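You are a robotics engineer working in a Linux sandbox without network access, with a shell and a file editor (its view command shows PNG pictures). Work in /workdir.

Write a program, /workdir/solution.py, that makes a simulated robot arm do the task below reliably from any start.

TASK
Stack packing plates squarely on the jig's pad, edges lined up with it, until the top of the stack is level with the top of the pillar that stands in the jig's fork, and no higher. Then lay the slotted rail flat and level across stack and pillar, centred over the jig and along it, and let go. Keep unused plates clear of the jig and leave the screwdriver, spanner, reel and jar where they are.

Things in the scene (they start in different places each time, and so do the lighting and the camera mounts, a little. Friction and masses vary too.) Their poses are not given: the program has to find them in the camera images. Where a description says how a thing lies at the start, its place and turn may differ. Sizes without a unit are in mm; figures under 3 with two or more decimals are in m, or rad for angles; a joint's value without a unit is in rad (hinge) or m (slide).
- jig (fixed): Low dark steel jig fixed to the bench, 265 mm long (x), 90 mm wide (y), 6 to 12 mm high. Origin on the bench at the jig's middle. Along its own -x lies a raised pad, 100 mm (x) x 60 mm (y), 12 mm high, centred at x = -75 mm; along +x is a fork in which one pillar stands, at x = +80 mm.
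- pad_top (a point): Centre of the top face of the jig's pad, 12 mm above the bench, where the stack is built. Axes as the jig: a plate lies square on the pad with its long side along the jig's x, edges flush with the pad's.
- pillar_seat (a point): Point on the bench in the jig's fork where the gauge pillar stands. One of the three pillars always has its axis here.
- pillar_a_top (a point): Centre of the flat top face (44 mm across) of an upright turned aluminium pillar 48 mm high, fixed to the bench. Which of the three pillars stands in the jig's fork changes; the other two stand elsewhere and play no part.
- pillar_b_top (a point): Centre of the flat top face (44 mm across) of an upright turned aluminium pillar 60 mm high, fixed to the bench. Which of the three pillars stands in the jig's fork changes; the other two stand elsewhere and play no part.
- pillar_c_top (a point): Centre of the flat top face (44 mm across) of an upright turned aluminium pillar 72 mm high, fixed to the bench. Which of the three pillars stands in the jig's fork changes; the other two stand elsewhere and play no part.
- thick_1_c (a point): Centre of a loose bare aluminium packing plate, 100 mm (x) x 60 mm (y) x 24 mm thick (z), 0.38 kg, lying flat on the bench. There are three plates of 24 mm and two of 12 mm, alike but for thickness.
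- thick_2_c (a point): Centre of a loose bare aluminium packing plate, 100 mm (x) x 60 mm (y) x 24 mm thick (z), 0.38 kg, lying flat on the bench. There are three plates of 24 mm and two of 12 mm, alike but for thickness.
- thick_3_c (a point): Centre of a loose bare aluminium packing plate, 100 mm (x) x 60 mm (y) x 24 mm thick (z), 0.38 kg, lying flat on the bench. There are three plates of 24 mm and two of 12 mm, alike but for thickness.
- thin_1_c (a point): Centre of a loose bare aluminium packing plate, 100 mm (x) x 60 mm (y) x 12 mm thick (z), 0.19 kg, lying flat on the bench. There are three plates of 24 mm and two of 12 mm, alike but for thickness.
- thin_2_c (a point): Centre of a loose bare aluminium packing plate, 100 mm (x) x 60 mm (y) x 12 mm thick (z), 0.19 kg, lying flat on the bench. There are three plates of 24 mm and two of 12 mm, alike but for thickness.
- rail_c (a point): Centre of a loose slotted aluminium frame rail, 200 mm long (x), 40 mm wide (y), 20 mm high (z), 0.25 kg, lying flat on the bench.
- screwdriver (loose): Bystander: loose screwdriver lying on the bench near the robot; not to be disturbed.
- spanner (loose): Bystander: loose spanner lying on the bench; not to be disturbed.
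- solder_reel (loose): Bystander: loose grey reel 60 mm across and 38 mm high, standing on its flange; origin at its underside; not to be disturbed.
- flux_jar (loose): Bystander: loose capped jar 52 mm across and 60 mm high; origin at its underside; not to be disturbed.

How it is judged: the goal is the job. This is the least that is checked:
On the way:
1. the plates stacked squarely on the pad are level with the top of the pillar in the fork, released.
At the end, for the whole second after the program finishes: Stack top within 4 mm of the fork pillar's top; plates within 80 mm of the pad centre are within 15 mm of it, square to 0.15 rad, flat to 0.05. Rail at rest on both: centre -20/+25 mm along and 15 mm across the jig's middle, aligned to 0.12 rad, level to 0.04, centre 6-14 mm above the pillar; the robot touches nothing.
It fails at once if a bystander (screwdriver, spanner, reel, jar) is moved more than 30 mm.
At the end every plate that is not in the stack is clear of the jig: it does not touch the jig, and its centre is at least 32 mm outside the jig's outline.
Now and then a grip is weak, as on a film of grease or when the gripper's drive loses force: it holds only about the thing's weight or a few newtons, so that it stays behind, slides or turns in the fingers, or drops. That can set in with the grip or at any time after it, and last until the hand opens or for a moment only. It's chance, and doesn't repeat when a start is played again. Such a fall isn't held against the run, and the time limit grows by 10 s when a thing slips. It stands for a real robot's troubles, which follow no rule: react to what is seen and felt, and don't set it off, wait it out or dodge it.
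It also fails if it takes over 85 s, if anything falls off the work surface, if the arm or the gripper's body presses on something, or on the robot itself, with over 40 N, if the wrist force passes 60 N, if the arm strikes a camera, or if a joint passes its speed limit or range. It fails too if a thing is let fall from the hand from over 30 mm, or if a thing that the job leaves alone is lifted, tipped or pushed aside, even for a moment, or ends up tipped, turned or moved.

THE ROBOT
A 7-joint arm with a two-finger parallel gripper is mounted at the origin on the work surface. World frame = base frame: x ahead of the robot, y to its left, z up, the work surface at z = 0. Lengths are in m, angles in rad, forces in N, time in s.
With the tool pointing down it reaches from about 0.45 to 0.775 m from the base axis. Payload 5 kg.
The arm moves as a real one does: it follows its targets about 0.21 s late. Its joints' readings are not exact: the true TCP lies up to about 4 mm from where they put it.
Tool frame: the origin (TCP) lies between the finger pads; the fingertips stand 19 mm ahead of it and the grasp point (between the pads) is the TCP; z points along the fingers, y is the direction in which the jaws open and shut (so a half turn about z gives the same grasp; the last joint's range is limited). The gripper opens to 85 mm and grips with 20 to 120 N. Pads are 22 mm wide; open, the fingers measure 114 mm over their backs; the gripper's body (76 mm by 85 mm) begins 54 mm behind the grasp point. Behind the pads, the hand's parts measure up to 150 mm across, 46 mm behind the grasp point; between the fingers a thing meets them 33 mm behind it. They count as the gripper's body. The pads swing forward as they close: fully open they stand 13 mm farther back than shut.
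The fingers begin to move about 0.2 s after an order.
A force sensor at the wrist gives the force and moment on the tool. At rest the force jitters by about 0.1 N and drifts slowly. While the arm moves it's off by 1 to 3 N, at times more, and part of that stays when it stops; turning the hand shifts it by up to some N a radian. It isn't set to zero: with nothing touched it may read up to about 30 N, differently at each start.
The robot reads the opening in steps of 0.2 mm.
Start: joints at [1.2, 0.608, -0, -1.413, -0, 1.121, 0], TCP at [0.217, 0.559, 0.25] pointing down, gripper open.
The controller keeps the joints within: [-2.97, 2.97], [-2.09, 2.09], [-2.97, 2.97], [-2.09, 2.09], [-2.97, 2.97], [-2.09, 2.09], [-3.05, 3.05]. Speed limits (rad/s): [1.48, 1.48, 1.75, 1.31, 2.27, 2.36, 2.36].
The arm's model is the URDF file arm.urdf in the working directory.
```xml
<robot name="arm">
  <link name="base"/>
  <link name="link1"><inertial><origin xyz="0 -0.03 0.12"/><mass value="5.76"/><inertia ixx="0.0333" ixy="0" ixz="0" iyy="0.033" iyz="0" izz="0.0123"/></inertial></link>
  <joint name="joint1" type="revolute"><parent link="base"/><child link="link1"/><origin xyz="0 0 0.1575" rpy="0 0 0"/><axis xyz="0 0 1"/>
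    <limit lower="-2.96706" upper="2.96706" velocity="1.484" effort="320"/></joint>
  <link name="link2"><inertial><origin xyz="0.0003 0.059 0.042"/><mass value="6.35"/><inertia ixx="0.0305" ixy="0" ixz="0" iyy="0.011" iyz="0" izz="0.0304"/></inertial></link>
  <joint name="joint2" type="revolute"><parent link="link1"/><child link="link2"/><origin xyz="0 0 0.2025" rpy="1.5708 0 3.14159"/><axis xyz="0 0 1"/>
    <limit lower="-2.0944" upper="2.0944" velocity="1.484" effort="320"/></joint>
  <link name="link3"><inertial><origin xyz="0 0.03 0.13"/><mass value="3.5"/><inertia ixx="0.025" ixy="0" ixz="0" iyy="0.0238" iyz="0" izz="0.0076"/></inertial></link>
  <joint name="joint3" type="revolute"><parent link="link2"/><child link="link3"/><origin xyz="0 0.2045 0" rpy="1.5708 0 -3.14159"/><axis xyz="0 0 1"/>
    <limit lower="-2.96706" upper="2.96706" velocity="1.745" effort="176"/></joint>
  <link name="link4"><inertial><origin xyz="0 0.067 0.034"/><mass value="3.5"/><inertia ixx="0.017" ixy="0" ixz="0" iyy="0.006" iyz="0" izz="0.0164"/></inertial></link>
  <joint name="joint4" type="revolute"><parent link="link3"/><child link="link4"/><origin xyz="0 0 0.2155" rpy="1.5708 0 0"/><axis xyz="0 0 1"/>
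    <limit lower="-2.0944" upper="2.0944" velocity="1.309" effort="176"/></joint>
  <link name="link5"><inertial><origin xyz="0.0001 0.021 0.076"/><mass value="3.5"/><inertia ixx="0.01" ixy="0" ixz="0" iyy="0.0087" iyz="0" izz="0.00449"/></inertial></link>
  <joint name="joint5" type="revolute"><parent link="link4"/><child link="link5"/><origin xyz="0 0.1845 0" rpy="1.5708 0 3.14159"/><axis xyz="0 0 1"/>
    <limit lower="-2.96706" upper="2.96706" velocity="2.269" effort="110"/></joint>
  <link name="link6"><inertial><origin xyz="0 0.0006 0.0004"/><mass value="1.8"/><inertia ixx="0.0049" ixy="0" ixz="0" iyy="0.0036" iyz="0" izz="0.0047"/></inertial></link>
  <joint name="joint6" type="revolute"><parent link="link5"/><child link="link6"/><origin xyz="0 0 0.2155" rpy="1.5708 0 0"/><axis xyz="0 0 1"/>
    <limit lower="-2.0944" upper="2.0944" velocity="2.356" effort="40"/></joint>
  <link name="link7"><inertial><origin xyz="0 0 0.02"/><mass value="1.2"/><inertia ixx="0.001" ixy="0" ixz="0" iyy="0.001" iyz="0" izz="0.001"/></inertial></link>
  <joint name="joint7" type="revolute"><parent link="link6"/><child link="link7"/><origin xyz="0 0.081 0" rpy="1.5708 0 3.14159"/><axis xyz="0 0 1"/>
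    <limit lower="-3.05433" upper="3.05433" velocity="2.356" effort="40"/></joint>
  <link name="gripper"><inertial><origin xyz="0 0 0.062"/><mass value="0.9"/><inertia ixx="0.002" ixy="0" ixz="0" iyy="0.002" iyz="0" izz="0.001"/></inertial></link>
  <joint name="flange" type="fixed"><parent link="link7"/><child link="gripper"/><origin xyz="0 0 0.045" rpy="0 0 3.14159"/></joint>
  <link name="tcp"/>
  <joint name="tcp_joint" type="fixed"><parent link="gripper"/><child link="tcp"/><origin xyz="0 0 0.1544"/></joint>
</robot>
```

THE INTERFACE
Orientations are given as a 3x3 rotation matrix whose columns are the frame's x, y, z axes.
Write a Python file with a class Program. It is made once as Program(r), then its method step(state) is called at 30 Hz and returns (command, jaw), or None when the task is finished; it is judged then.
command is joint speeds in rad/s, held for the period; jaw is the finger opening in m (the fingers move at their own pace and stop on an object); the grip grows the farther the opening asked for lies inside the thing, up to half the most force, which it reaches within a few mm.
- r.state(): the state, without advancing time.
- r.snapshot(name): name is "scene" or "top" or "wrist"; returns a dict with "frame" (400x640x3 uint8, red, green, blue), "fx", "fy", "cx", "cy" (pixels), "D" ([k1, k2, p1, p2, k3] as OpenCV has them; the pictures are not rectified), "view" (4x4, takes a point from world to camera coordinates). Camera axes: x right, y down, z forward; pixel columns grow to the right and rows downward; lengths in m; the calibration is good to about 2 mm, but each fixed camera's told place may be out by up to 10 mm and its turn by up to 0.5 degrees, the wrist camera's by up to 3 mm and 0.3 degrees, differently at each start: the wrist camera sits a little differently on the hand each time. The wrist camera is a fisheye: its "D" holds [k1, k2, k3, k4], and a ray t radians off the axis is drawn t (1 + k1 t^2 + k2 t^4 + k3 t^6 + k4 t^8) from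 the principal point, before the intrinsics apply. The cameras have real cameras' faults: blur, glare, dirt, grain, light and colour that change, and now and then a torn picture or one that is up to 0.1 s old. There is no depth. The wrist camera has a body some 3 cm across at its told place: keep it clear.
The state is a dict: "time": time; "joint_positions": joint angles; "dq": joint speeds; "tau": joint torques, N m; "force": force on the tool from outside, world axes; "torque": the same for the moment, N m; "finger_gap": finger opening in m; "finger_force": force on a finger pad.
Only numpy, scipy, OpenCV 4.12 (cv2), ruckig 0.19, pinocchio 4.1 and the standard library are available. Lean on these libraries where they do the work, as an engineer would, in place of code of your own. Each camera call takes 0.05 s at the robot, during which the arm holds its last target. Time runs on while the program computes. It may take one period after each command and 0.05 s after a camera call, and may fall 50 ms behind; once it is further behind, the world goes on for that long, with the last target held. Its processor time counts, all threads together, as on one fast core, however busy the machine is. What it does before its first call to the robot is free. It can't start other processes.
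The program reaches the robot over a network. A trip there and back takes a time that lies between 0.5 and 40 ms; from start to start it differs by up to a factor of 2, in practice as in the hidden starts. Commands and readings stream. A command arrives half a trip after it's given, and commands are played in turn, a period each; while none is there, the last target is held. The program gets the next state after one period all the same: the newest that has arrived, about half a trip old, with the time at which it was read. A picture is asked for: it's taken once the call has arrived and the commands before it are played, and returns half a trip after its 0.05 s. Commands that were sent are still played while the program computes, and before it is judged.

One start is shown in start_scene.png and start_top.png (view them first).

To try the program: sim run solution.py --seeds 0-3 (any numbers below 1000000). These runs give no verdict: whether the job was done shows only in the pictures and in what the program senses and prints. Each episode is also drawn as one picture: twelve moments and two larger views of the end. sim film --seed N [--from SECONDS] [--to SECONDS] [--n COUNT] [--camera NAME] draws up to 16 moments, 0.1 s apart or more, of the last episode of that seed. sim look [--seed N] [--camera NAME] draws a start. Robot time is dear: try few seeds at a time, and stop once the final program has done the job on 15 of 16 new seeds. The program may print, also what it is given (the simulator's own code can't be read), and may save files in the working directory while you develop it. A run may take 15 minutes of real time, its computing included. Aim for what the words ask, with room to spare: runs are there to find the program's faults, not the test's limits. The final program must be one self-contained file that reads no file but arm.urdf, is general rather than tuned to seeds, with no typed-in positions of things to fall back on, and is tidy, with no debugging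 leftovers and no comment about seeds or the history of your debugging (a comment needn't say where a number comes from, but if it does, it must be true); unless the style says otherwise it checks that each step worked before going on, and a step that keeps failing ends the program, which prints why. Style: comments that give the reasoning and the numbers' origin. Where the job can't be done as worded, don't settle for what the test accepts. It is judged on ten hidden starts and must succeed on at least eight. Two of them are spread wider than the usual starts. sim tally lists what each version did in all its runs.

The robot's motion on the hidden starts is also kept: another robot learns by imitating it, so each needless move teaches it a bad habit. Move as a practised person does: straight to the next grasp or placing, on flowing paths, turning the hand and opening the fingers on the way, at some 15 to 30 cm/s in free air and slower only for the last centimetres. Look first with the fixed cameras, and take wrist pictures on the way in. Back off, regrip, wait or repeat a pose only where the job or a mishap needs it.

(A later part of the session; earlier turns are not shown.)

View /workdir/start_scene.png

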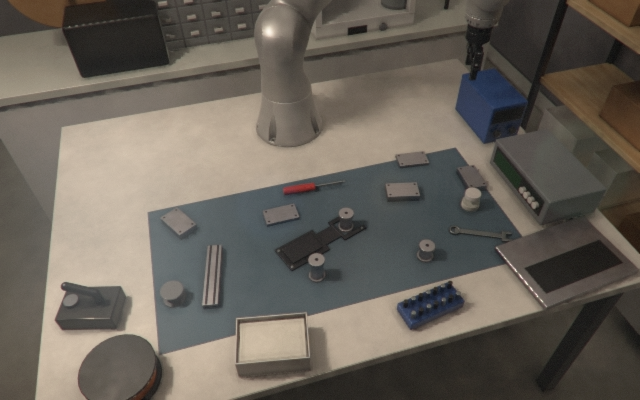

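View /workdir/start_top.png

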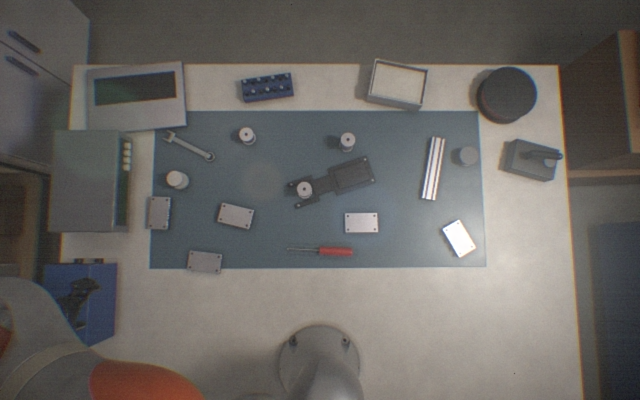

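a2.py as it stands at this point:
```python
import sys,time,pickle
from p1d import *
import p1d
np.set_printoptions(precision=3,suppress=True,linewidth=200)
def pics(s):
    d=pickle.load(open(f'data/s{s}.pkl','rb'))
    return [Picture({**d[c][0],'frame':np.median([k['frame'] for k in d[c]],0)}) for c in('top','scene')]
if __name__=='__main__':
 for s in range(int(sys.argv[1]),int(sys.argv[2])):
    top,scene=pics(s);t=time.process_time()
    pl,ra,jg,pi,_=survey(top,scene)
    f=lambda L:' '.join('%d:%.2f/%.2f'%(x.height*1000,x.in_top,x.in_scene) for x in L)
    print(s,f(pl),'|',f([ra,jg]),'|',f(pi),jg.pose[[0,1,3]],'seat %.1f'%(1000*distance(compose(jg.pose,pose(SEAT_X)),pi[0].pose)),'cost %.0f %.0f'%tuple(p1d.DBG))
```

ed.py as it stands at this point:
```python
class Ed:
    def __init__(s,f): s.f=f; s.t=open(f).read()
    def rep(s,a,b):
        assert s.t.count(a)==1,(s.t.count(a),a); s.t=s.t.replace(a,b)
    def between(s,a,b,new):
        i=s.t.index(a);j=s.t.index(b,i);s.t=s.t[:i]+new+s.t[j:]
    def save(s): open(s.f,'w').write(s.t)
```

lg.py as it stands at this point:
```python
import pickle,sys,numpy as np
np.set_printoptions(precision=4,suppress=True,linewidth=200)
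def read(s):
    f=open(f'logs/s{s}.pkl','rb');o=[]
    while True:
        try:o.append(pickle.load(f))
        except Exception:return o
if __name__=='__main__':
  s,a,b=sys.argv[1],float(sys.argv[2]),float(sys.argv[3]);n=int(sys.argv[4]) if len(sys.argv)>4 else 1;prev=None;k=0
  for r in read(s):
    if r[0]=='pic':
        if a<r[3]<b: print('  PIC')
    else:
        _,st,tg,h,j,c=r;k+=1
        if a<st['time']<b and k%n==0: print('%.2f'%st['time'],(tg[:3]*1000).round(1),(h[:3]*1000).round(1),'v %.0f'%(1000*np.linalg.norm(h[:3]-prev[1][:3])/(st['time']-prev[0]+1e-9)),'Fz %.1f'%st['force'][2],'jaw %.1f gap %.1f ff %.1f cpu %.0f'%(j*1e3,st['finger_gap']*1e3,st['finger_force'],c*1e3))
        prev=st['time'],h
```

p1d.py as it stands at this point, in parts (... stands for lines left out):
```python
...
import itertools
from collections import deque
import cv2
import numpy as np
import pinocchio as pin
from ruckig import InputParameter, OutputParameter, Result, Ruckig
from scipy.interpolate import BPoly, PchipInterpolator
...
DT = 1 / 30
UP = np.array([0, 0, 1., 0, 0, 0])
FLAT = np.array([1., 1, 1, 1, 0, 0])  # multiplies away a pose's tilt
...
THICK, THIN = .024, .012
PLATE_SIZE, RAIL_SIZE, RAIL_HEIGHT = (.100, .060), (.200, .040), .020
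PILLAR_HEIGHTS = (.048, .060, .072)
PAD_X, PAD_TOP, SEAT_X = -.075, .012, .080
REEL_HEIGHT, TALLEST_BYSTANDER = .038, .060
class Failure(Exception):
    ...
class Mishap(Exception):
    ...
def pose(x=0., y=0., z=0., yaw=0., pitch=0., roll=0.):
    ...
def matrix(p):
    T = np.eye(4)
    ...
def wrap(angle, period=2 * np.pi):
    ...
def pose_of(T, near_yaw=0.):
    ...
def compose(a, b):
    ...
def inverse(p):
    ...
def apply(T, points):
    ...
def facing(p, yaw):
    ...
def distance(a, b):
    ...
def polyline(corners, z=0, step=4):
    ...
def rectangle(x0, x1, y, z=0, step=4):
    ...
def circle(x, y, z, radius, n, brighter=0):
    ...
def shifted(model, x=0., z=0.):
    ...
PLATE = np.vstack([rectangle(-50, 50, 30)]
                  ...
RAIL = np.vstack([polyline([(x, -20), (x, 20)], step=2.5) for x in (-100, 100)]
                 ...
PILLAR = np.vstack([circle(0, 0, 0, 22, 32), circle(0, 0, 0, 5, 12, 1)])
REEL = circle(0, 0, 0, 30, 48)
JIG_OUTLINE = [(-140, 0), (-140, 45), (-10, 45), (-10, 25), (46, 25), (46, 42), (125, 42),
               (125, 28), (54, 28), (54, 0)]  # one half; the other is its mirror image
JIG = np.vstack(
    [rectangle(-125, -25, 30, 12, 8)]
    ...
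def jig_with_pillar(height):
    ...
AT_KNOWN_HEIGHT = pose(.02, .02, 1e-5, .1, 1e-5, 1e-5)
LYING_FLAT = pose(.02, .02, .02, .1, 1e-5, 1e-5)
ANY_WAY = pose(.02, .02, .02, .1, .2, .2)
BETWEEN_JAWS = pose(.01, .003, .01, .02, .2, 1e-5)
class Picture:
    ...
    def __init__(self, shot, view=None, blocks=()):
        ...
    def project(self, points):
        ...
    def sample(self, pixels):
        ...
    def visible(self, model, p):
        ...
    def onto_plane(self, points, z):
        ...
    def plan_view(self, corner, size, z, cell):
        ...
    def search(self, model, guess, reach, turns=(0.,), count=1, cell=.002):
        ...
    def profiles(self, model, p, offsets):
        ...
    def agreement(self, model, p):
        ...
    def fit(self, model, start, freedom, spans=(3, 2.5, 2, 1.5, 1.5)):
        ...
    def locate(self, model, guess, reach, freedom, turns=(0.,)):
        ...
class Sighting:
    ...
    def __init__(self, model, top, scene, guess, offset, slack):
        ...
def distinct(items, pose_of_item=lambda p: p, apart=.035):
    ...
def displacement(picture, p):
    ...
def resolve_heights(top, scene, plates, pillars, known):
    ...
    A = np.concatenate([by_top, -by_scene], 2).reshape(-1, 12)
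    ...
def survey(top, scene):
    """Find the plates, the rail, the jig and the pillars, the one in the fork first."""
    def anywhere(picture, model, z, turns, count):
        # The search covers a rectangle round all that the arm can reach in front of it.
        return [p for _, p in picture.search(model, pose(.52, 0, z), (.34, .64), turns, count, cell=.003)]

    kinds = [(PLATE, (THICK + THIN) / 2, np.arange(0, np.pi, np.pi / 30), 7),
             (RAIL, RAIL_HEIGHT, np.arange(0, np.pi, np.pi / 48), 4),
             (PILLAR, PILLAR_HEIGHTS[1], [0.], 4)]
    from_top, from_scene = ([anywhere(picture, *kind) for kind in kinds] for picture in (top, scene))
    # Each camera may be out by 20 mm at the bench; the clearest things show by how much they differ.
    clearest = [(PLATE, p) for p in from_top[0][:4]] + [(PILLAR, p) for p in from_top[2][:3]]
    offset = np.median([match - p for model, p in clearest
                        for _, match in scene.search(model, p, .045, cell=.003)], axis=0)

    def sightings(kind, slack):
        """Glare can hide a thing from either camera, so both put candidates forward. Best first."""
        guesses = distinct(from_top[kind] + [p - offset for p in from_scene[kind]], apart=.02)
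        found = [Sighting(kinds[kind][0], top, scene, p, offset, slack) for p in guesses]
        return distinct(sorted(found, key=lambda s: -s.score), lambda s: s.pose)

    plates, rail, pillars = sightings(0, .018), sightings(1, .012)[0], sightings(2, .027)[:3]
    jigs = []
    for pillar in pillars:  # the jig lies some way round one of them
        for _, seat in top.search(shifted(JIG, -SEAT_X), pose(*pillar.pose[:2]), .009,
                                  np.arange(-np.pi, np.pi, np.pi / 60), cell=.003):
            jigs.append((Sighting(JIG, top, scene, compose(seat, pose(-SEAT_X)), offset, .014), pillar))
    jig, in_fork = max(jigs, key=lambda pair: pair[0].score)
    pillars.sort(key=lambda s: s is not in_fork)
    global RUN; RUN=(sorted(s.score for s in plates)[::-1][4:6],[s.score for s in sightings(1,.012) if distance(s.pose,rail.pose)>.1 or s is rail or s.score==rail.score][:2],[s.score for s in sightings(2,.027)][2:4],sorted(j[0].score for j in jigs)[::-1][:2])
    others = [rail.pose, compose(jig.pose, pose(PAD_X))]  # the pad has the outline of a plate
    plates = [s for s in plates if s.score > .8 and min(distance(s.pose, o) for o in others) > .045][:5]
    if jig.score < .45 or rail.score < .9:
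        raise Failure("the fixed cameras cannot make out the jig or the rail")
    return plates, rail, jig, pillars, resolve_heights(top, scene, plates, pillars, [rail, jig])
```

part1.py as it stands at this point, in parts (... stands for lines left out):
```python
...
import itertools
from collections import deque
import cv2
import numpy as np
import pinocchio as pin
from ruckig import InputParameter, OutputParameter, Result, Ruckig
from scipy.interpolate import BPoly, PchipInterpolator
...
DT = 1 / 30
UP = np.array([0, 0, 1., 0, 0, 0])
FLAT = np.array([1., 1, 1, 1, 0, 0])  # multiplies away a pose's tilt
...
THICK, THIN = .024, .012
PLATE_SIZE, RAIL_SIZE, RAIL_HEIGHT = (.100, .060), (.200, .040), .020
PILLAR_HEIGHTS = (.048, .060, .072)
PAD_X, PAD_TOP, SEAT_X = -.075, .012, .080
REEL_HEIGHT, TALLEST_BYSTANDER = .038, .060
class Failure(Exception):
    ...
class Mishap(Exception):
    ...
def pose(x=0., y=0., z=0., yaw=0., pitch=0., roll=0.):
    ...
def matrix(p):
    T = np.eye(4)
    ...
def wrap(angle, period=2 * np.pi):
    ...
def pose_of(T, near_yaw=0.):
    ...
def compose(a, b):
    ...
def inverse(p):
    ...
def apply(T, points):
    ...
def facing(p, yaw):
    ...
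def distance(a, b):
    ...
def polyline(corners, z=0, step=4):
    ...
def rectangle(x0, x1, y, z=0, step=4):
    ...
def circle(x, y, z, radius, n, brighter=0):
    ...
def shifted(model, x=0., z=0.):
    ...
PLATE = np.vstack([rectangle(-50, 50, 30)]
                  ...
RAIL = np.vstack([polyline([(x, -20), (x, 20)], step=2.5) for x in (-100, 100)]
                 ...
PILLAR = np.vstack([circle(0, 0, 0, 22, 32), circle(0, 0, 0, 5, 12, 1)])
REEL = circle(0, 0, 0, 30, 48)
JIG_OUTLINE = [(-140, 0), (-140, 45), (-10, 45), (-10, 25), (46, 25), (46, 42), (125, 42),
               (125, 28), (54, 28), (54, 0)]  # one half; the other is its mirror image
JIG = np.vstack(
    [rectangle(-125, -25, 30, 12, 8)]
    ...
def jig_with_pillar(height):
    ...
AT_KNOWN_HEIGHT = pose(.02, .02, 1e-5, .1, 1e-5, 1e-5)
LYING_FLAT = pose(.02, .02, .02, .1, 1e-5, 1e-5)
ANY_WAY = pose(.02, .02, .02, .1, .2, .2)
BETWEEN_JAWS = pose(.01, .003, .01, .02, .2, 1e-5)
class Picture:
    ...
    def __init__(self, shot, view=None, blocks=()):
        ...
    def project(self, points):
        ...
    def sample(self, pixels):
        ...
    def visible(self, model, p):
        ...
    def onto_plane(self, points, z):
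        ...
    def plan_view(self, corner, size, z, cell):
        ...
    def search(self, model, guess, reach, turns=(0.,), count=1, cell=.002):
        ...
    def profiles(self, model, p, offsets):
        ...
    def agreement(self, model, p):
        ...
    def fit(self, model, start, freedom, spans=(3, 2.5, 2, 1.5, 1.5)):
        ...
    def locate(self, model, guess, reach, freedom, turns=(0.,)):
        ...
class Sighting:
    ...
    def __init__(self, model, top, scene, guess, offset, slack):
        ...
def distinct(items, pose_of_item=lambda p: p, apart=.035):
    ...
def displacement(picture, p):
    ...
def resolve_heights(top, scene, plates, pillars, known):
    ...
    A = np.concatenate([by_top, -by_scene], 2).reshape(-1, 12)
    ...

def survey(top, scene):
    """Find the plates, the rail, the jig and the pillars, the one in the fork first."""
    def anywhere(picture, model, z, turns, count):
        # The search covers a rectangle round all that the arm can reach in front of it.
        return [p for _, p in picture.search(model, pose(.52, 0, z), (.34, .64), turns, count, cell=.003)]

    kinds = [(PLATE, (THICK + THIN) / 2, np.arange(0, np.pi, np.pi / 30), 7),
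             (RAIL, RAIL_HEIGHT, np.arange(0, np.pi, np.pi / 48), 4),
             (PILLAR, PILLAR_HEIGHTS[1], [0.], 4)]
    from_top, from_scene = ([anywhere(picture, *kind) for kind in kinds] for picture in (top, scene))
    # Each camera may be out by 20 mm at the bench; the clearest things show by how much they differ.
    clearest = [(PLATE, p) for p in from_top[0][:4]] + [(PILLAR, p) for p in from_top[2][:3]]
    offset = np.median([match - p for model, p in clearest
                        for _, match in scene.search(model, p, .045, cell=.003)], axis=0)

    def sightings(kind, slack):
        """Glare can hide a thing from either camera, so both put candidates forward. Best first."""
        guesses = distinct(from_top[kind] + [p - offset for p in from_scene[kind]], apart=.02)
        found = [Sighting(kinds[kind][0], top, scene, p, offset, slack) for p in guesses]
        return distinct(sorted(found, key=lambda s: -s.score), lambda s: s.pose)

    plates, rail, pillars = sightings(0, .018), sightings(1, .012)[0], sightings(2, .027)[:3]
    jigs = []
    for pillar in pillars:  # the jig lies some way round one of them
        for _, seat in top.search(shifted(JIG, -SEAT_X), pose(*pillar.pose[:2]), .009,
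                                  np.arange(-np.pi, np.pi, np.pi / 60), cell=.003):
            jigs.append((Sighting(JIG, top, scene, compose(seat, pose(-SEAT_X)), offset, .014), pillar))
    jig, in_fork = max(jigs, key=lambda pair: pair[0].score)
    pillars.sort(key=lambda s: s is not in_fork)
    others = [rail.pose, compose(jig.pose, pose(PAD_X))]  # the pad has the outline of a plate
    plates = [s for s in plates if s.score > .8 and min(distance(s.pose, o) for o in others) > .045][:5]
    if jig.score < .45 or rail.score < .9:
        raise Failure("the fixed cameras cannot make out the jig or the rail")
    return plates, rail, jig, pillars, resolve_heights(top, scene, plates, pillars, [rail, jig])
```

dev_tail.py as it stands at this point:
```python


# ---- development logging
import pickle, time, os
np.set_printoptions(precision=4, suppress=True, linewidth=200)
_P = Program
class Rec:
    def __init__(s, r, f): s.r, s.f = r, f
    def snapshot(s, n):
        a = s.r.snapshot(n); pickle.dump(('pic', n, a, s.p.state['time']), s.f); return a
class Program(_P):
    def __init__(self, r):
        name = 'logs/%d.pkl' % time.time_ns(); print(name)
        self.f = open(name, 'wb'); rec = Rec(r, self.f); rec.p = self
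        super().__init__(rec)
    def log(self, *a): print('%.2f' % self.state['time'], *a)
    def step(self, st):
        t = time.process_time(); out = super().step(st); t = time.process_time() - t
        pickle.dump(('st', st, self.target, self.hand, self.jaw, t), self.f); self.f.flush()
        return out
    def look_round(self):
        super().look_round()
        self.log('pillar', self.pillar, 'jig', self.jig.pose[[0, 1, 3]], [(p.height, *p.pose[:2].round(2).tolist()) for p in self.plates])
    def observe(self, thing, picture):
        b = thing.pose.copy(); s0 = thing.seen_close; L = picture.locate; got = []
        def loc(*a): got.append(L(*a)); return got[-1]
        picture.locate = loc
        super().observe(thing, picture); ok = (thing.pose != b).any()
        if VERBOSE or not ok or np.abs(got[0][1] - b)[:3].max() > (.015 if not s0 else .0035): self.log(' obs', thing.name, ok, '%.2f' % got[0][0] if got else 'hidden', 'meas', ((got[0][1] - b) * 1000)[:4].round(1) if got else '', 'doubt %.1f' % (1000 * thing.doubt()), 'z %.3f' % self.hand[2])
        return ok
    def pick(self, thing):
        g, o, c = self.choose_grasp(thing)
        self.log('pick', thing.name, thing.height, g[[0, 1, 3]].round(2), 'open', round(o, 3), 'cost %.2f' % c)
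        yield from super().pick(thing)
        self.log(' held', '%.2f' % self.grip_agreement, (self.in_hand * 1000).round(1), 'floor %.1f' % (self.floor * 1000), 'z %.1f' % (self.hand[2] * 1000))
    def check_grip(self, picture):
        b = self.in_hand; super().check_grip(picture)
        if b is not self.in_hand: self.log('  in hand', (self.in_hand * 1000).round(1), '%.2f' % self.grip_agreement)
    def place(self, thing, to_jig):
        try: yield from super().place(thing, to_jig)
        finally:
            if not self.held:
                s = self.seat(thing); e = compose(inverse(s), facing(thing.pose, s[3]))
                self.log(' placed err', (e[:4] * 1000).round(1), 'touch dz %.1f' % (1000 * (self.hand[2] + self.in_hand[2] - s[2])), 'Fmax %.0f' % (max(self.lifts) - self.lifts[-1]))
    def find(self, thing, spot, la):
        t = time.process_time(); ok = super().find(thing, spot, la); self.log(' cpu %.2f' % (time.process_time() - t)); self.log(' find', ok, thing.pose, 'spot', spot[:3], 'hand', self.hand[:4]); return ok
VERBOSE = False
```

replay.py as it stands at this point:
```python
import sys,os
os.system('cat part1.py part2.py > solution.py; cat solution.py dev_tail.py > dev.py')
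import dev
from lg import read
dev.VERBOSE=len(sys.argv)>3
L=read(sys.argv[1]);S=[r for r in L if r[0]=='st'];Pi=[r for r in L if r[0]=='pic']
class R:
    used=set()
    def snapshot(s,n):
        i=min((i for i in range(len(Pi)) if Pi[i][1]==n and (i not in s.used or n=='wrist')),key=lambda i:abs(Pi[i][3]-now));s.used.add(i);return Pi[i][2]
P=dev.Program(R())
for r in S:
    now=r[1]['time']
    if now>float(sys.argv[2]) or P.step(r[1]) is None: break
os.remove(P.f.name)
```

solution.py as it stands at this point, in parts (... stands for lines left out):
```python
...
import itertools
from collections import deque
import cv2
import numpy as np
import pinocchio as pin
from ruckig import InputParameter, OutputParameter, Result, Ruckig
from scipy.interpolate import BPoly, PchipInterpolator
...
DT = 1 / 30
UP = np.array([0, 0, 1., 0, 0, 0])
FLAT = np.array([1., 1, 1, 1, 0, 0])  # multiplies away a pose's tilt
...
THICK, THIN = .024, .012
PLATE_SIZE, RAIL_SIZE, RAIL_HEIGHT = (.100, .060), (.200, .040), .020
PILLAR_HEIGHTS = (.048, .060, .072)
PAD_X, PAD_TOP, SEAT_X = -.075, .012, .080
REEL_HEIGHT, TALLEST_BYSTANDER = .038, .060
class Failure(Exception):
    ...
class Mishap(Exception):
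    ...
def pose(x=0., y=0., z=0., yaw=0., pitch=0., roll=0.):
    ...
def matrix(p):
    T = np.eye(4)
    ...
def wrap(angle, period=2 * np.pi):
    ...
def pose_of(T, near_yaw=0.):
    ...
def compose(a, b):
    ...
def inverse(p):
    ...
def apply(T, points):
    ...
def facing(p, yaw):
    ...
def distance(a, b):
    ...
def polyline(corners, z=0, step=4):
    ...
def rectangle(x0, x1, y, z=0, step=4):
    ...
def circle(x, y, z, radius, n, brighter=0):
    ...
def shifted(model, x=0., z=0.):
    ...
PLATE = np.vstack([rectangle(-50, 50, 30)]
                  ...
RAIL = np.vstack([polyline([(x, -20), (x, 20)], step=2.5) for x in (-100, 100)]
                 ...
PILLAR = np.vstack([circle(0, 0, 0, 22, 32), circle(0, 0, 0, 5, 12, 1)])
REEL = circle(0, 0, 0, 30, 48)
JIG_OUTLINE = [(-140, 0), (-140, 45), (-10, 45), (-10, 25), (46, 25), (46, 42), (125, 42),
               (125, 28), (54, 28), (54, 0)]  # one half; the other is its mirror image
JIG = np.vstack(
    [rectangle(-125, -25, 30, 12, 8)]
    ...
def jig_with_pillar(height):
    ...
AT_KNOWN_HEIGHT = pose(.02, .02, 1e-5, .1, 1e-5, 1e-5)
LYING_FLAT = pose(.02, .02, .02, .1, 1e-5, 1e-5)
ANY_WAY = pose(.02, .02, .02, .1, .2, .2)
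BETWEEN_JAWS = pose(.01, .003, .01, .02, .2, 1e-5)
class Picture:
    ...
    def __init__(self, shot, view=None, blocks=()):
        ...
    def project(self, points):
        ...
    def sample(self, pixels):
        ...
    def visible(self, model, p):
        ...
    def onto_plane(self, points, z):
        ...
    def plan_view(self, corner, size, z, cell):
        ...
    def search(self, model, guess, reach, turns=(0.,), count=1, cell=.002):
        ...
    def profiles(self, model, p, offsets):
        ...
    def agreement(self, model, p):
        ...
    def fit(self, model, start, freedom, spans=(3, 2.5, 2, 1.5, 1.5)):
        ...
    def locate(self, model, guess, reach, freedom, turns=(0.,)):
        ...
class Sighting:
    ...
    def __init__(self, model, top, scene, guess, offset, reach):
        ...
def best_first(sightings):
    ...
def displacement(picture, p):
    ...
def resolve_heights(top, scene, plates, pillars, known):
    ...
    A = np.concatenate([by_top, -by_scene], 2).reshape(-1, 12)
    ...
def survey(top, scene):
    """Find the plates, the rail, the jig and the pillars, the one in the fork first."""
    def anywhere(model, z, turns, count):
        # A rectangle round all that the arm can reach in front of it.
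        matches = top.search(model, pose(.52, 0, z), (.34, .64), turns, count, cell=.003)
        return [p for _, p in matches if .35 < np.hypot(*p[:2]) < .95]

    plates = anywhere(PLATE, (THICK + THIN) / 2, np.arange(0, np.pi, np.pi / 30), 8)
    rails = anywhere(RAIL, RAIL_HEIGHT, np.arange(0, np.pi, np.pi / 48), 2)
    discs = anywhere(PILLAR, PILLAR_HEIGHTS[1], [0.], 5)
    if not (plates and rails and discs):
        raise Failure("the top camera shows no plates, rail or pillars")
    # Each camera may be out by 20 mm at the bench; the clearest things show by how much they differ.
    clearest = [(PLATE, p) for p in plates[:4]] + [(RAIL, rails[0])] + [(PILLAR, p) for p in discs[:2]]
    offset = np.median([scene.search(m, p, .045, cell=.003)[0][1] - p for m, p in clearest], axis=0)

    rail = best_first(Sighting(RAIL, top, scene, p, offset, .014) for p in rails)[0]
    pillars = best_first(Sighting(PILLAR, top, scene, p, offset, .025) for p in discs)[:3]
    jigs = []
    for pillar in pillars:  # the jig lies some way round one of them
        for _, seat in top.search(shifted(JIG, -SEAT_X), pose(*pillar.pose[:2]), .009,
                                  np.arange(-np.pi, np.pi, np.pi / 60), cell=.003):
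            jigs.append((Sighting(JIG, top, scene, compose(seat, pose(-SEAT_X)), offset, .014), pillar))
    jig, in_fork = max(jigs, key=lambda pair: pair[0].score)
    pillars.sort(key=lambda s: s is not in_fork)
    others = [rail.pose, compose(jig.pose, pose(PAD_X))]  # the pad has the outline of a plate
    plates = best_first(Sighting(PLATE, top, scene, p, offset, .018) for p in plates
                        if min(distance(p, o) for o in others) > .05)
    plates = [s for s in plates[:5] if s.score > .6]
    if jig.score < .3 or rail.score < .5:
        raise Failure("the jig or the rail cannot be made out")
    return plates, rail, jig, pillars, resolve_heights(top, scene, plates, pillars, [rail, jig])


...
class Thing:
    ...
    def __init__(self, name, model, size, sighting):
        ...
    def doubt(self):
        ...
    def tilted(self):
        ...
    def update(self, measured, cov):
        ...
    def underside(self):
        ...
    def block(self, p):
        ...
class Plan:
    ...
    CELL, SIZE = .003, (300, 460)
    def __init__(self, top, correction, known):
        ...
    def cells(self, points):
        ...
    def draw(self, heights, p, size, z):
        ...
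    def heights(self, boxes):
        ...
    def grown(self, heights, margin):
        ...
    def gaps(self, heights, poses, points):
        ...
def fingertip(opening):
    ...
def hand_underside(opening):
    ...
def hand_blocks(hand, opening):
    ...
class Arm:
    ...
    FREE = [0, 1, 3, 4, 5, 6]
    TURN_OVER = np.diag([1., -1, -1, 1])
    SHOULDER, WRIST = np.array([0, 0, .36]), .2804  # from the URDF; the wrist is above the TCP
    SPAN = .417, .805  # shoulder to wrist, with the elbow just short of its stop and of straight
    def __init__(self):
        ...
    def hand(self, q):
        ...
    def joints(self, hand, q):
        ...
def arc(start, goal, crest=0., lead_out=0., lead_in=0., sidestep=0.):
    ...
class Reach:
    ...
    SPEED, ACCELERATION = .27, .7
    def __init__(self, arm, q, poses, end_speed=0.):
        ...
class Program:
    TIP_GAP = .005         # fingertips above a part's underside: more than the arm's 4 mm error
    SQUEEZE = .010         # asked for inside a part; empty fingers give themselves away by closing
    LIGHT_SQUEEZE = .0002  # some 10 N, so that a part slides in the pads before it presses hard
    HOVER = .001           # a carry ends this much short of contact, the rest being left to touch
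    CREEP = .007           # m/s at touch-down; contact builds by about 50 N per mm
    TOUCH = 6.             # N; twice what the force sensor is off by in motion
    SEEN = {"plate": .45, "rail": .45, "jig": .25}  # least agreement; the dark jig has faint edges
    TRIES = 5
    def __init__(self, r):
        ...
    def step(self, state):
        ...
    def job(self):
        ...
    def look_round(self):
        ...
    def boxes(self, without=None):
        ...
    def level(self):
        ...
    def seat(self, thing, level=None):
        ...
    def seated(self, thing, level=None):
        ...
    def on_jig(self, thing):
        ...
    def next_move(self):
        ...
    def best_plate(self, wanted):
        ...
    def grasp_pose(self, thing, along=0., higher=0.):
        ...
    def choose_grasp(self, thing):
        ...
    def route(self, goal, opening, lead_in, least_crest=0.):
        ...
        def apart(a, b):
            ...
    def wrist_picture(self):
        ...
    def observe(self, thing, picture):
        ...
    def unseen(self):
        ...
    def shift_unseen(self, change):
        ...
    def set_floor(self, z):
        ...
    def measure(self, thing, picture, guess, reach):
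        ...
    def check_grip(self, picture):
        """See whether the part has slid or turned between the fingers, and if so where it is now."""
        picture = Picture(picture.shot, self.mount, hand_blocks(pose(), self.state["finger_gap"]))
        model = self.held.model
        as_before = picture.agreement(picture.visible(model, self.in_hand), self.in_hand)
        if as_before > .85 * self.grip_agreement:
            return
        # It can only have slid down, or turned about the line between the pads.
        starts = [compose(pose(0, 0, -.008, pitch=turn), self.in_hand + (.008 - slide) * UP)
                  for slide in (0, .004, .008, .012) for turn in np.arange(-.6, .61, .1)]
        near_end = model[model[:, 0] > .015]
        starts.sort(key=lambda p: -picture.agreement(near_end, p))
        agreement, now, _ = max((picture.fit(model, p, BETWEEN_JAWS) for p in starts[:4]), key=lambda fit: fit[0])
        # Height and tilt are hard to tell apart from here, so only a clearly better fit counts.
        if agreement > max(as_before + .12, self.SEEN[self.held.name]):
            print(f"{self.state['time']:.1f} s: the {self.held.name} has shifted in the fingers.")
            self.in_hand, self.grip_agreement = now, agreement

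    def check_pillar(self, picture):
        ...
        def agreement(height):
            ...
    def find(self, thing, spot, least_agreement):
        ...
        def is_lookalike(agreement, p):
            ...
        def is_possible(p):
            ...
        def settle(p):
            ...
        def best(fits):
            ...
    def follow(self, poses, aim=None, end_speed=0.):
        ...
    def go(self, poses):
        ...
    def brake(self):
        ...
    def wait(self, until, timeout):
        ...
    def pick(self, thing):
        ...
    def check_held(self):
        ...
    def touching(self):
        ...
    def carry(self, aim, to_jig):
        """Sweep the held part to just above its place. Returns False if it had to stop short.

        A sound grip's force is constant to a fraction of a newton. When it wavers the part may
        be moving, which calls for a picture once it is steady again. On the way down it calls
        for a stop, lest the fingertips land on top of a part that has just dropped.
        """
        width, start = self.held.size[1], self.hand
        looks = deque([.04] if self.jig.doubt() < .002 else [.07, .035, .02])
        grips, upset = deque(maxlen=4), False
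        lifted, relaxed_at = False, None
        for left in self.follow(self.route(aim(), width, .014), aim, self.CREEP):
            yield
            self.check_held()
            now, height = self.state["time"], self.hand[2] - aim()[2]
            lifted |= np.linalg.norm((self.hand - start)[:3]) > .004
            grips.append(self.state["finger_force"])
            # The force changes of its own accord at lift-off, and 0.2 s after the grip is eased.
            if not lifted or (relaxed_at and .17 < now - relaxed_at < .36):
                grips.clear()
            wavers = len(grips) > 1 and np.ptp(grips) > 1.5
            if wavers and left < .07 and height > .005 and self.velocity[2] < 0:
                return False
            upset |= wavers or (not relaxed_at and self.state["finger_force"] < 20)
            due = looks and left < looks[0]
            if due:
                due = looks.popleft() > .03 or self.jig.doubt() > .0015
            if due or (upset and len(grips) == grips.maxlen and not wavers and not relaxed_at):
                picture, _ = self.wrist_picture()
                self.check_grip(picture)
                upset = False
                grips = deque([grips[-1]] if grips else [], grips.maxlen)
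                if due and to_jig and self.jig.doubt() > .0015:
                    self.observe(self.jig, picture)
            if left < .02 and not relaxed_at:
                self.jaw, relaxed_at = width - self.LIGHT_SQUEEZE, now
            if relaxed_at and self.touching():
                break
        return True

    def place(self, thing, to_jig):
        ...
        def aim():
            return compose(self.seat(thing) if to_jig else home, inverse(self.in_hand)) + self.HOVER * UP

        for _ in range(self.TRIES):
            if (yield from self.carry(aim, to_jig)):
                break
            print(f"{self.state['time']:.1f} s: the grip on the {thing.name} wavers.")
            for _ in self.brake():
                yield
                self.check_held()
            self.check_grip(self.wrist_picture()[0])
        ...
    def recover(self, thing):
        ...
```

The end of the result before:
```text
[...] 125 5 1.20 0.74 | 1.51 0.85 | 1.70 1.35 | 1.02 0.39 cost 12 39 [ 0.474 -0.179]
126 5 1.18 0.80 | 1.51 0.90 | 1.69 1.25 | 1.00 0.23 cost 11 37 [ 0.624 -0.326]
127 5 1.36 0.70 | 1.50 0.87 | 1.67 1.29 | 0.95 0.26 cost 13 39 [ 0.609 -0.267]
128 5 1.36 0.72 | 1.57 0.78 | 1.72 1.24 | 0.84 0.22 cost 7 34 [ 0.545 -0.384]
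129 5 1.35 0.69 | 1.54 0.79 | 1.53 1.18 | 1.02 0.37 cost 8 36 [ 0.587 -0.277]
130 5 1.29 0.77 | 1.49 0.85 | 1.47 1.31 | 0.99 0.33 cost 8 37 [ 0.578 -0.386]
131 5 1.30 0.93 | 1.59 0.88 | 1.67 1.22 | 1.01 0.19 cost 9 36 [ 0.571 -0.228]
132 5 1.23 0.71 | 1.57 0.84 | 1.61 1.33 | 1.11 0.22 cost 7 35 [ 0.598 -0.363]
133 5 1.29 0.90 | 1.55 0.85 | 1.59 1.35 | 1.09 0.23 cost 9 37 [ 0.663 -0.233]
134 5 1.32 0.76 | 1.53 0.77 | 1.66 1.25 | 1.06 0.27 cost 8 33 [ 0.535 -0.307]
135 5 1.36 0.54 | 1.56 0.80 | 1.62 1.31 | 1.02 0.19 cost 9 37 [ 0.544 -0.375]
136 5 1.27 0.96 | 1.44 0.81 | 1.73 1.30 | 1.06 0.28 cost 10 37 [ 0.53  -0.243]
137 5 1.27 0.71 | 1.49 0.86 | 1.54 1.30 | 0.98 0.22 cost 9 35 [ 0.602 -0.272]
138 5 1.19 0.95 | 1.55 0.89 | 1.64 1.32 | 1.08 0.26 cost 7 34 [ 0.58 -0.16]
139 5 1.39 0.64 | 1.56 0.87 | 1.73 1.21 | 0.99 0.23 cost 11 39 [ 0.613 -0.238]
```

```bash
cd /workdir; python3 - <<'E'
t=open('p1d.py').read().replace("    global RUN;","    global FP; FP=(plates[:7],rail,jig)\n    global RUN;")
open('p1d.py','w').write(t)
from a2 import *
for s in (1,4,10,113,114,116,118,131,133,136,138):
    survey(*pics(s));pl,ra,jg=p1d.FP;f=pl[5]
    print(s,f.pose[[0,1,3]],'%.2f %.2f'%(f.in_top,f.in_scene),'to plate %.3f rail %.3f pad %.3f'%(min(distance(f.pose,p.pose) for p in pl[:5]),distance(f.pose,ra.pose),distance(f.pose,compose(jg.pose,pose(PAD_X)))))
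E
```

```text
1 [ 0.452 -0.07   1.571] 0.51 0.44 to plate 0.262 rail 0.240 pad 0.012
4 [ 0.556 -0.109  1.297] 0.46 0.44 to plate 0.196 rail 0.136 pad 0.007
10 [ 0.504 -0.108  1.342] 0.52 0.35 to plate 0.167 rail 0.186 pad 0.004
113 [0.432 0.015 1.651] 0.47 0.46 to plate 0.248 rail 0.334 pad 0.007
114 [ 0.829 -0.386  2.945] 0.50 0.47 to plate 0.291 rail 0.379 pad 0.547
116 [ 0.506 -0.037  1.874] 0.56 0.49 to plate 0.211 rail 0.247 pad 0.006
118 [ 0.454 -0.135  1.708] 0.53 0.40 to plate 0.143 rail 0.224 pad 0.005
131 [ 0.409 -0.092  1.355] 0.47 0.47 to plate 0.198 rail 0.211 pad 0.007
133 [ 0.497 -0.138  1.393] 0.47 0.43 to plate 0.250 rail 0.190 pad 0.001
136 [ 0.441 -0.082  1.505] 0.54 0.42 to plate 0.165 rail 0.184 pad 0.008
138 [ 0.838 -0.374  3.01 ] 0.47 0.48 to plate 0.395 rail 0.335 pad 0.501
```

```bash
cd /workdir; python3 - <<'E'
from ed import Ed
e=Ed('part1.py')
e.rep("""        return [p for _, p in picture.search(model, pose(.52, 0, z), (.34, .64), turns, count, cell=.003)]
""","""        matches = picture.search(model, pose(.52, 0, z), (.34, .64), turns, count, cell=.003)
        return [p for _, p in matches if model is PILLAR or np.hypot(*p[:2]) < .86]
""")
e.rep("np.pi / 30), 7)","np.pi / 30), 8)")
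e.rep("np.pi / 48), 4)","np.pi / 48), 5)")
e.rep("sightings(2, .027)[:3]","sightings(2, .027)[:4]")
e.rep("    pillars.sort(key=lambda s: s is not in_fork)\n","    pillars = sorted(pillars, key=lambda s: s is not in_fork)[:3]\n")
e.rep("s.score > .8 and","s.score > .9 and")
e.rep("    if jig.score < .45 or rail.score < .9:","    if jig.score < .55 or rail.score < 1:")
e.save()
e=Ed('part2.py')
e.rep("def check_grip(self, picture):\n        \"\"\"See whether the part has slid or turned between the fingers, and if so where it is now.\"\"\"","def check_grip(self, picture, felt):\n        \"\"\"See whether the part has slid or turned between the fingers, and if so where it is now.\n\n        felt says whether the grip has been felt to waver; if not, it takes more to convince.\n        \"\"\"")
e.rep("if as_before > .85 * self.grip_agreement:","if as_before > (.85 if felt else .6) * self.grip_agreement:")
e.rep("self.check_grip(picture)\n","self.check_grip(picture, upset)\n")
e.rep("self.check_grip(self.wrist_picture()[0])","self.check_grip(self.wrist_picture()[0], True)")
e.save()
e=Ed('dev_tail.py');e.rep("def check_grip(self, picture):\n        b = self.in_hand; super().check_grip(picture)","def check_grip(self, picture, felt):\n        b = self.in_hand; super().check_grip(picture, felt)");e.save()
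E
cat > pl.py <<'E'
import sys,cv2,numpy as np
from lg import read
rows=[]
for s in sys.argv[1:]:
    L=read(s);S=[r for r in L if r[0]=='st'];T=np.array([r[1]['time'] for r in S]);H=np.array([r[3] for r in S]);G=np.array([r[1]['finger_gap'] for r in S])
    im=np.full((330,1900,3),255,np.uint8);X=lambda t:(t*56).astype(int)
    v=np.linalg.norm(np.diff(H[:,:3],axis=0),axis=1)/np.diff(T)
    for y in (0,.1,.2,.3): cv2.line(im,(0,int(320-y*1000)),(1450,int(320-y*1000)),(210,210,210))
    for t in range(26): cv2.line(im,(t*56,310),(t*56,330),(0,0,0))
    for r in L:
        if r[0]=='pic': cv2.line(im,(int(r[3]*56),0),(int(r[3]*56),12),(0,0,0))
    for t,y,c in((T[1:],v,(0,0,255)),(T,H[:,2],(255,0,0)),(T,G,(0,160,0))): cv2.polylines(im,[np.c_[X(t),(320-y*1000).astype(int)].astype(np.int32)],False,c,1,cv2.LINE_AA)
    cv2.polylines(im,[np.c_[1690-H[:,1]*380,320-H[:,2]*380].astype(np.int32)],False,(255,0,0),1,cv2.LINE_AA)
    cv2.polylines(im,[np.c_[1690-H[:,1]*380,280-H[:,0]*380].astype(np.int32)],False,(0,0,0),1,cv2.LINE_AA)
    rows.append(im)
cv2.imwrite('a.png',np.vstack(rows))
E
python3 pl.py 20 121 17
```

View /workdir/a.png

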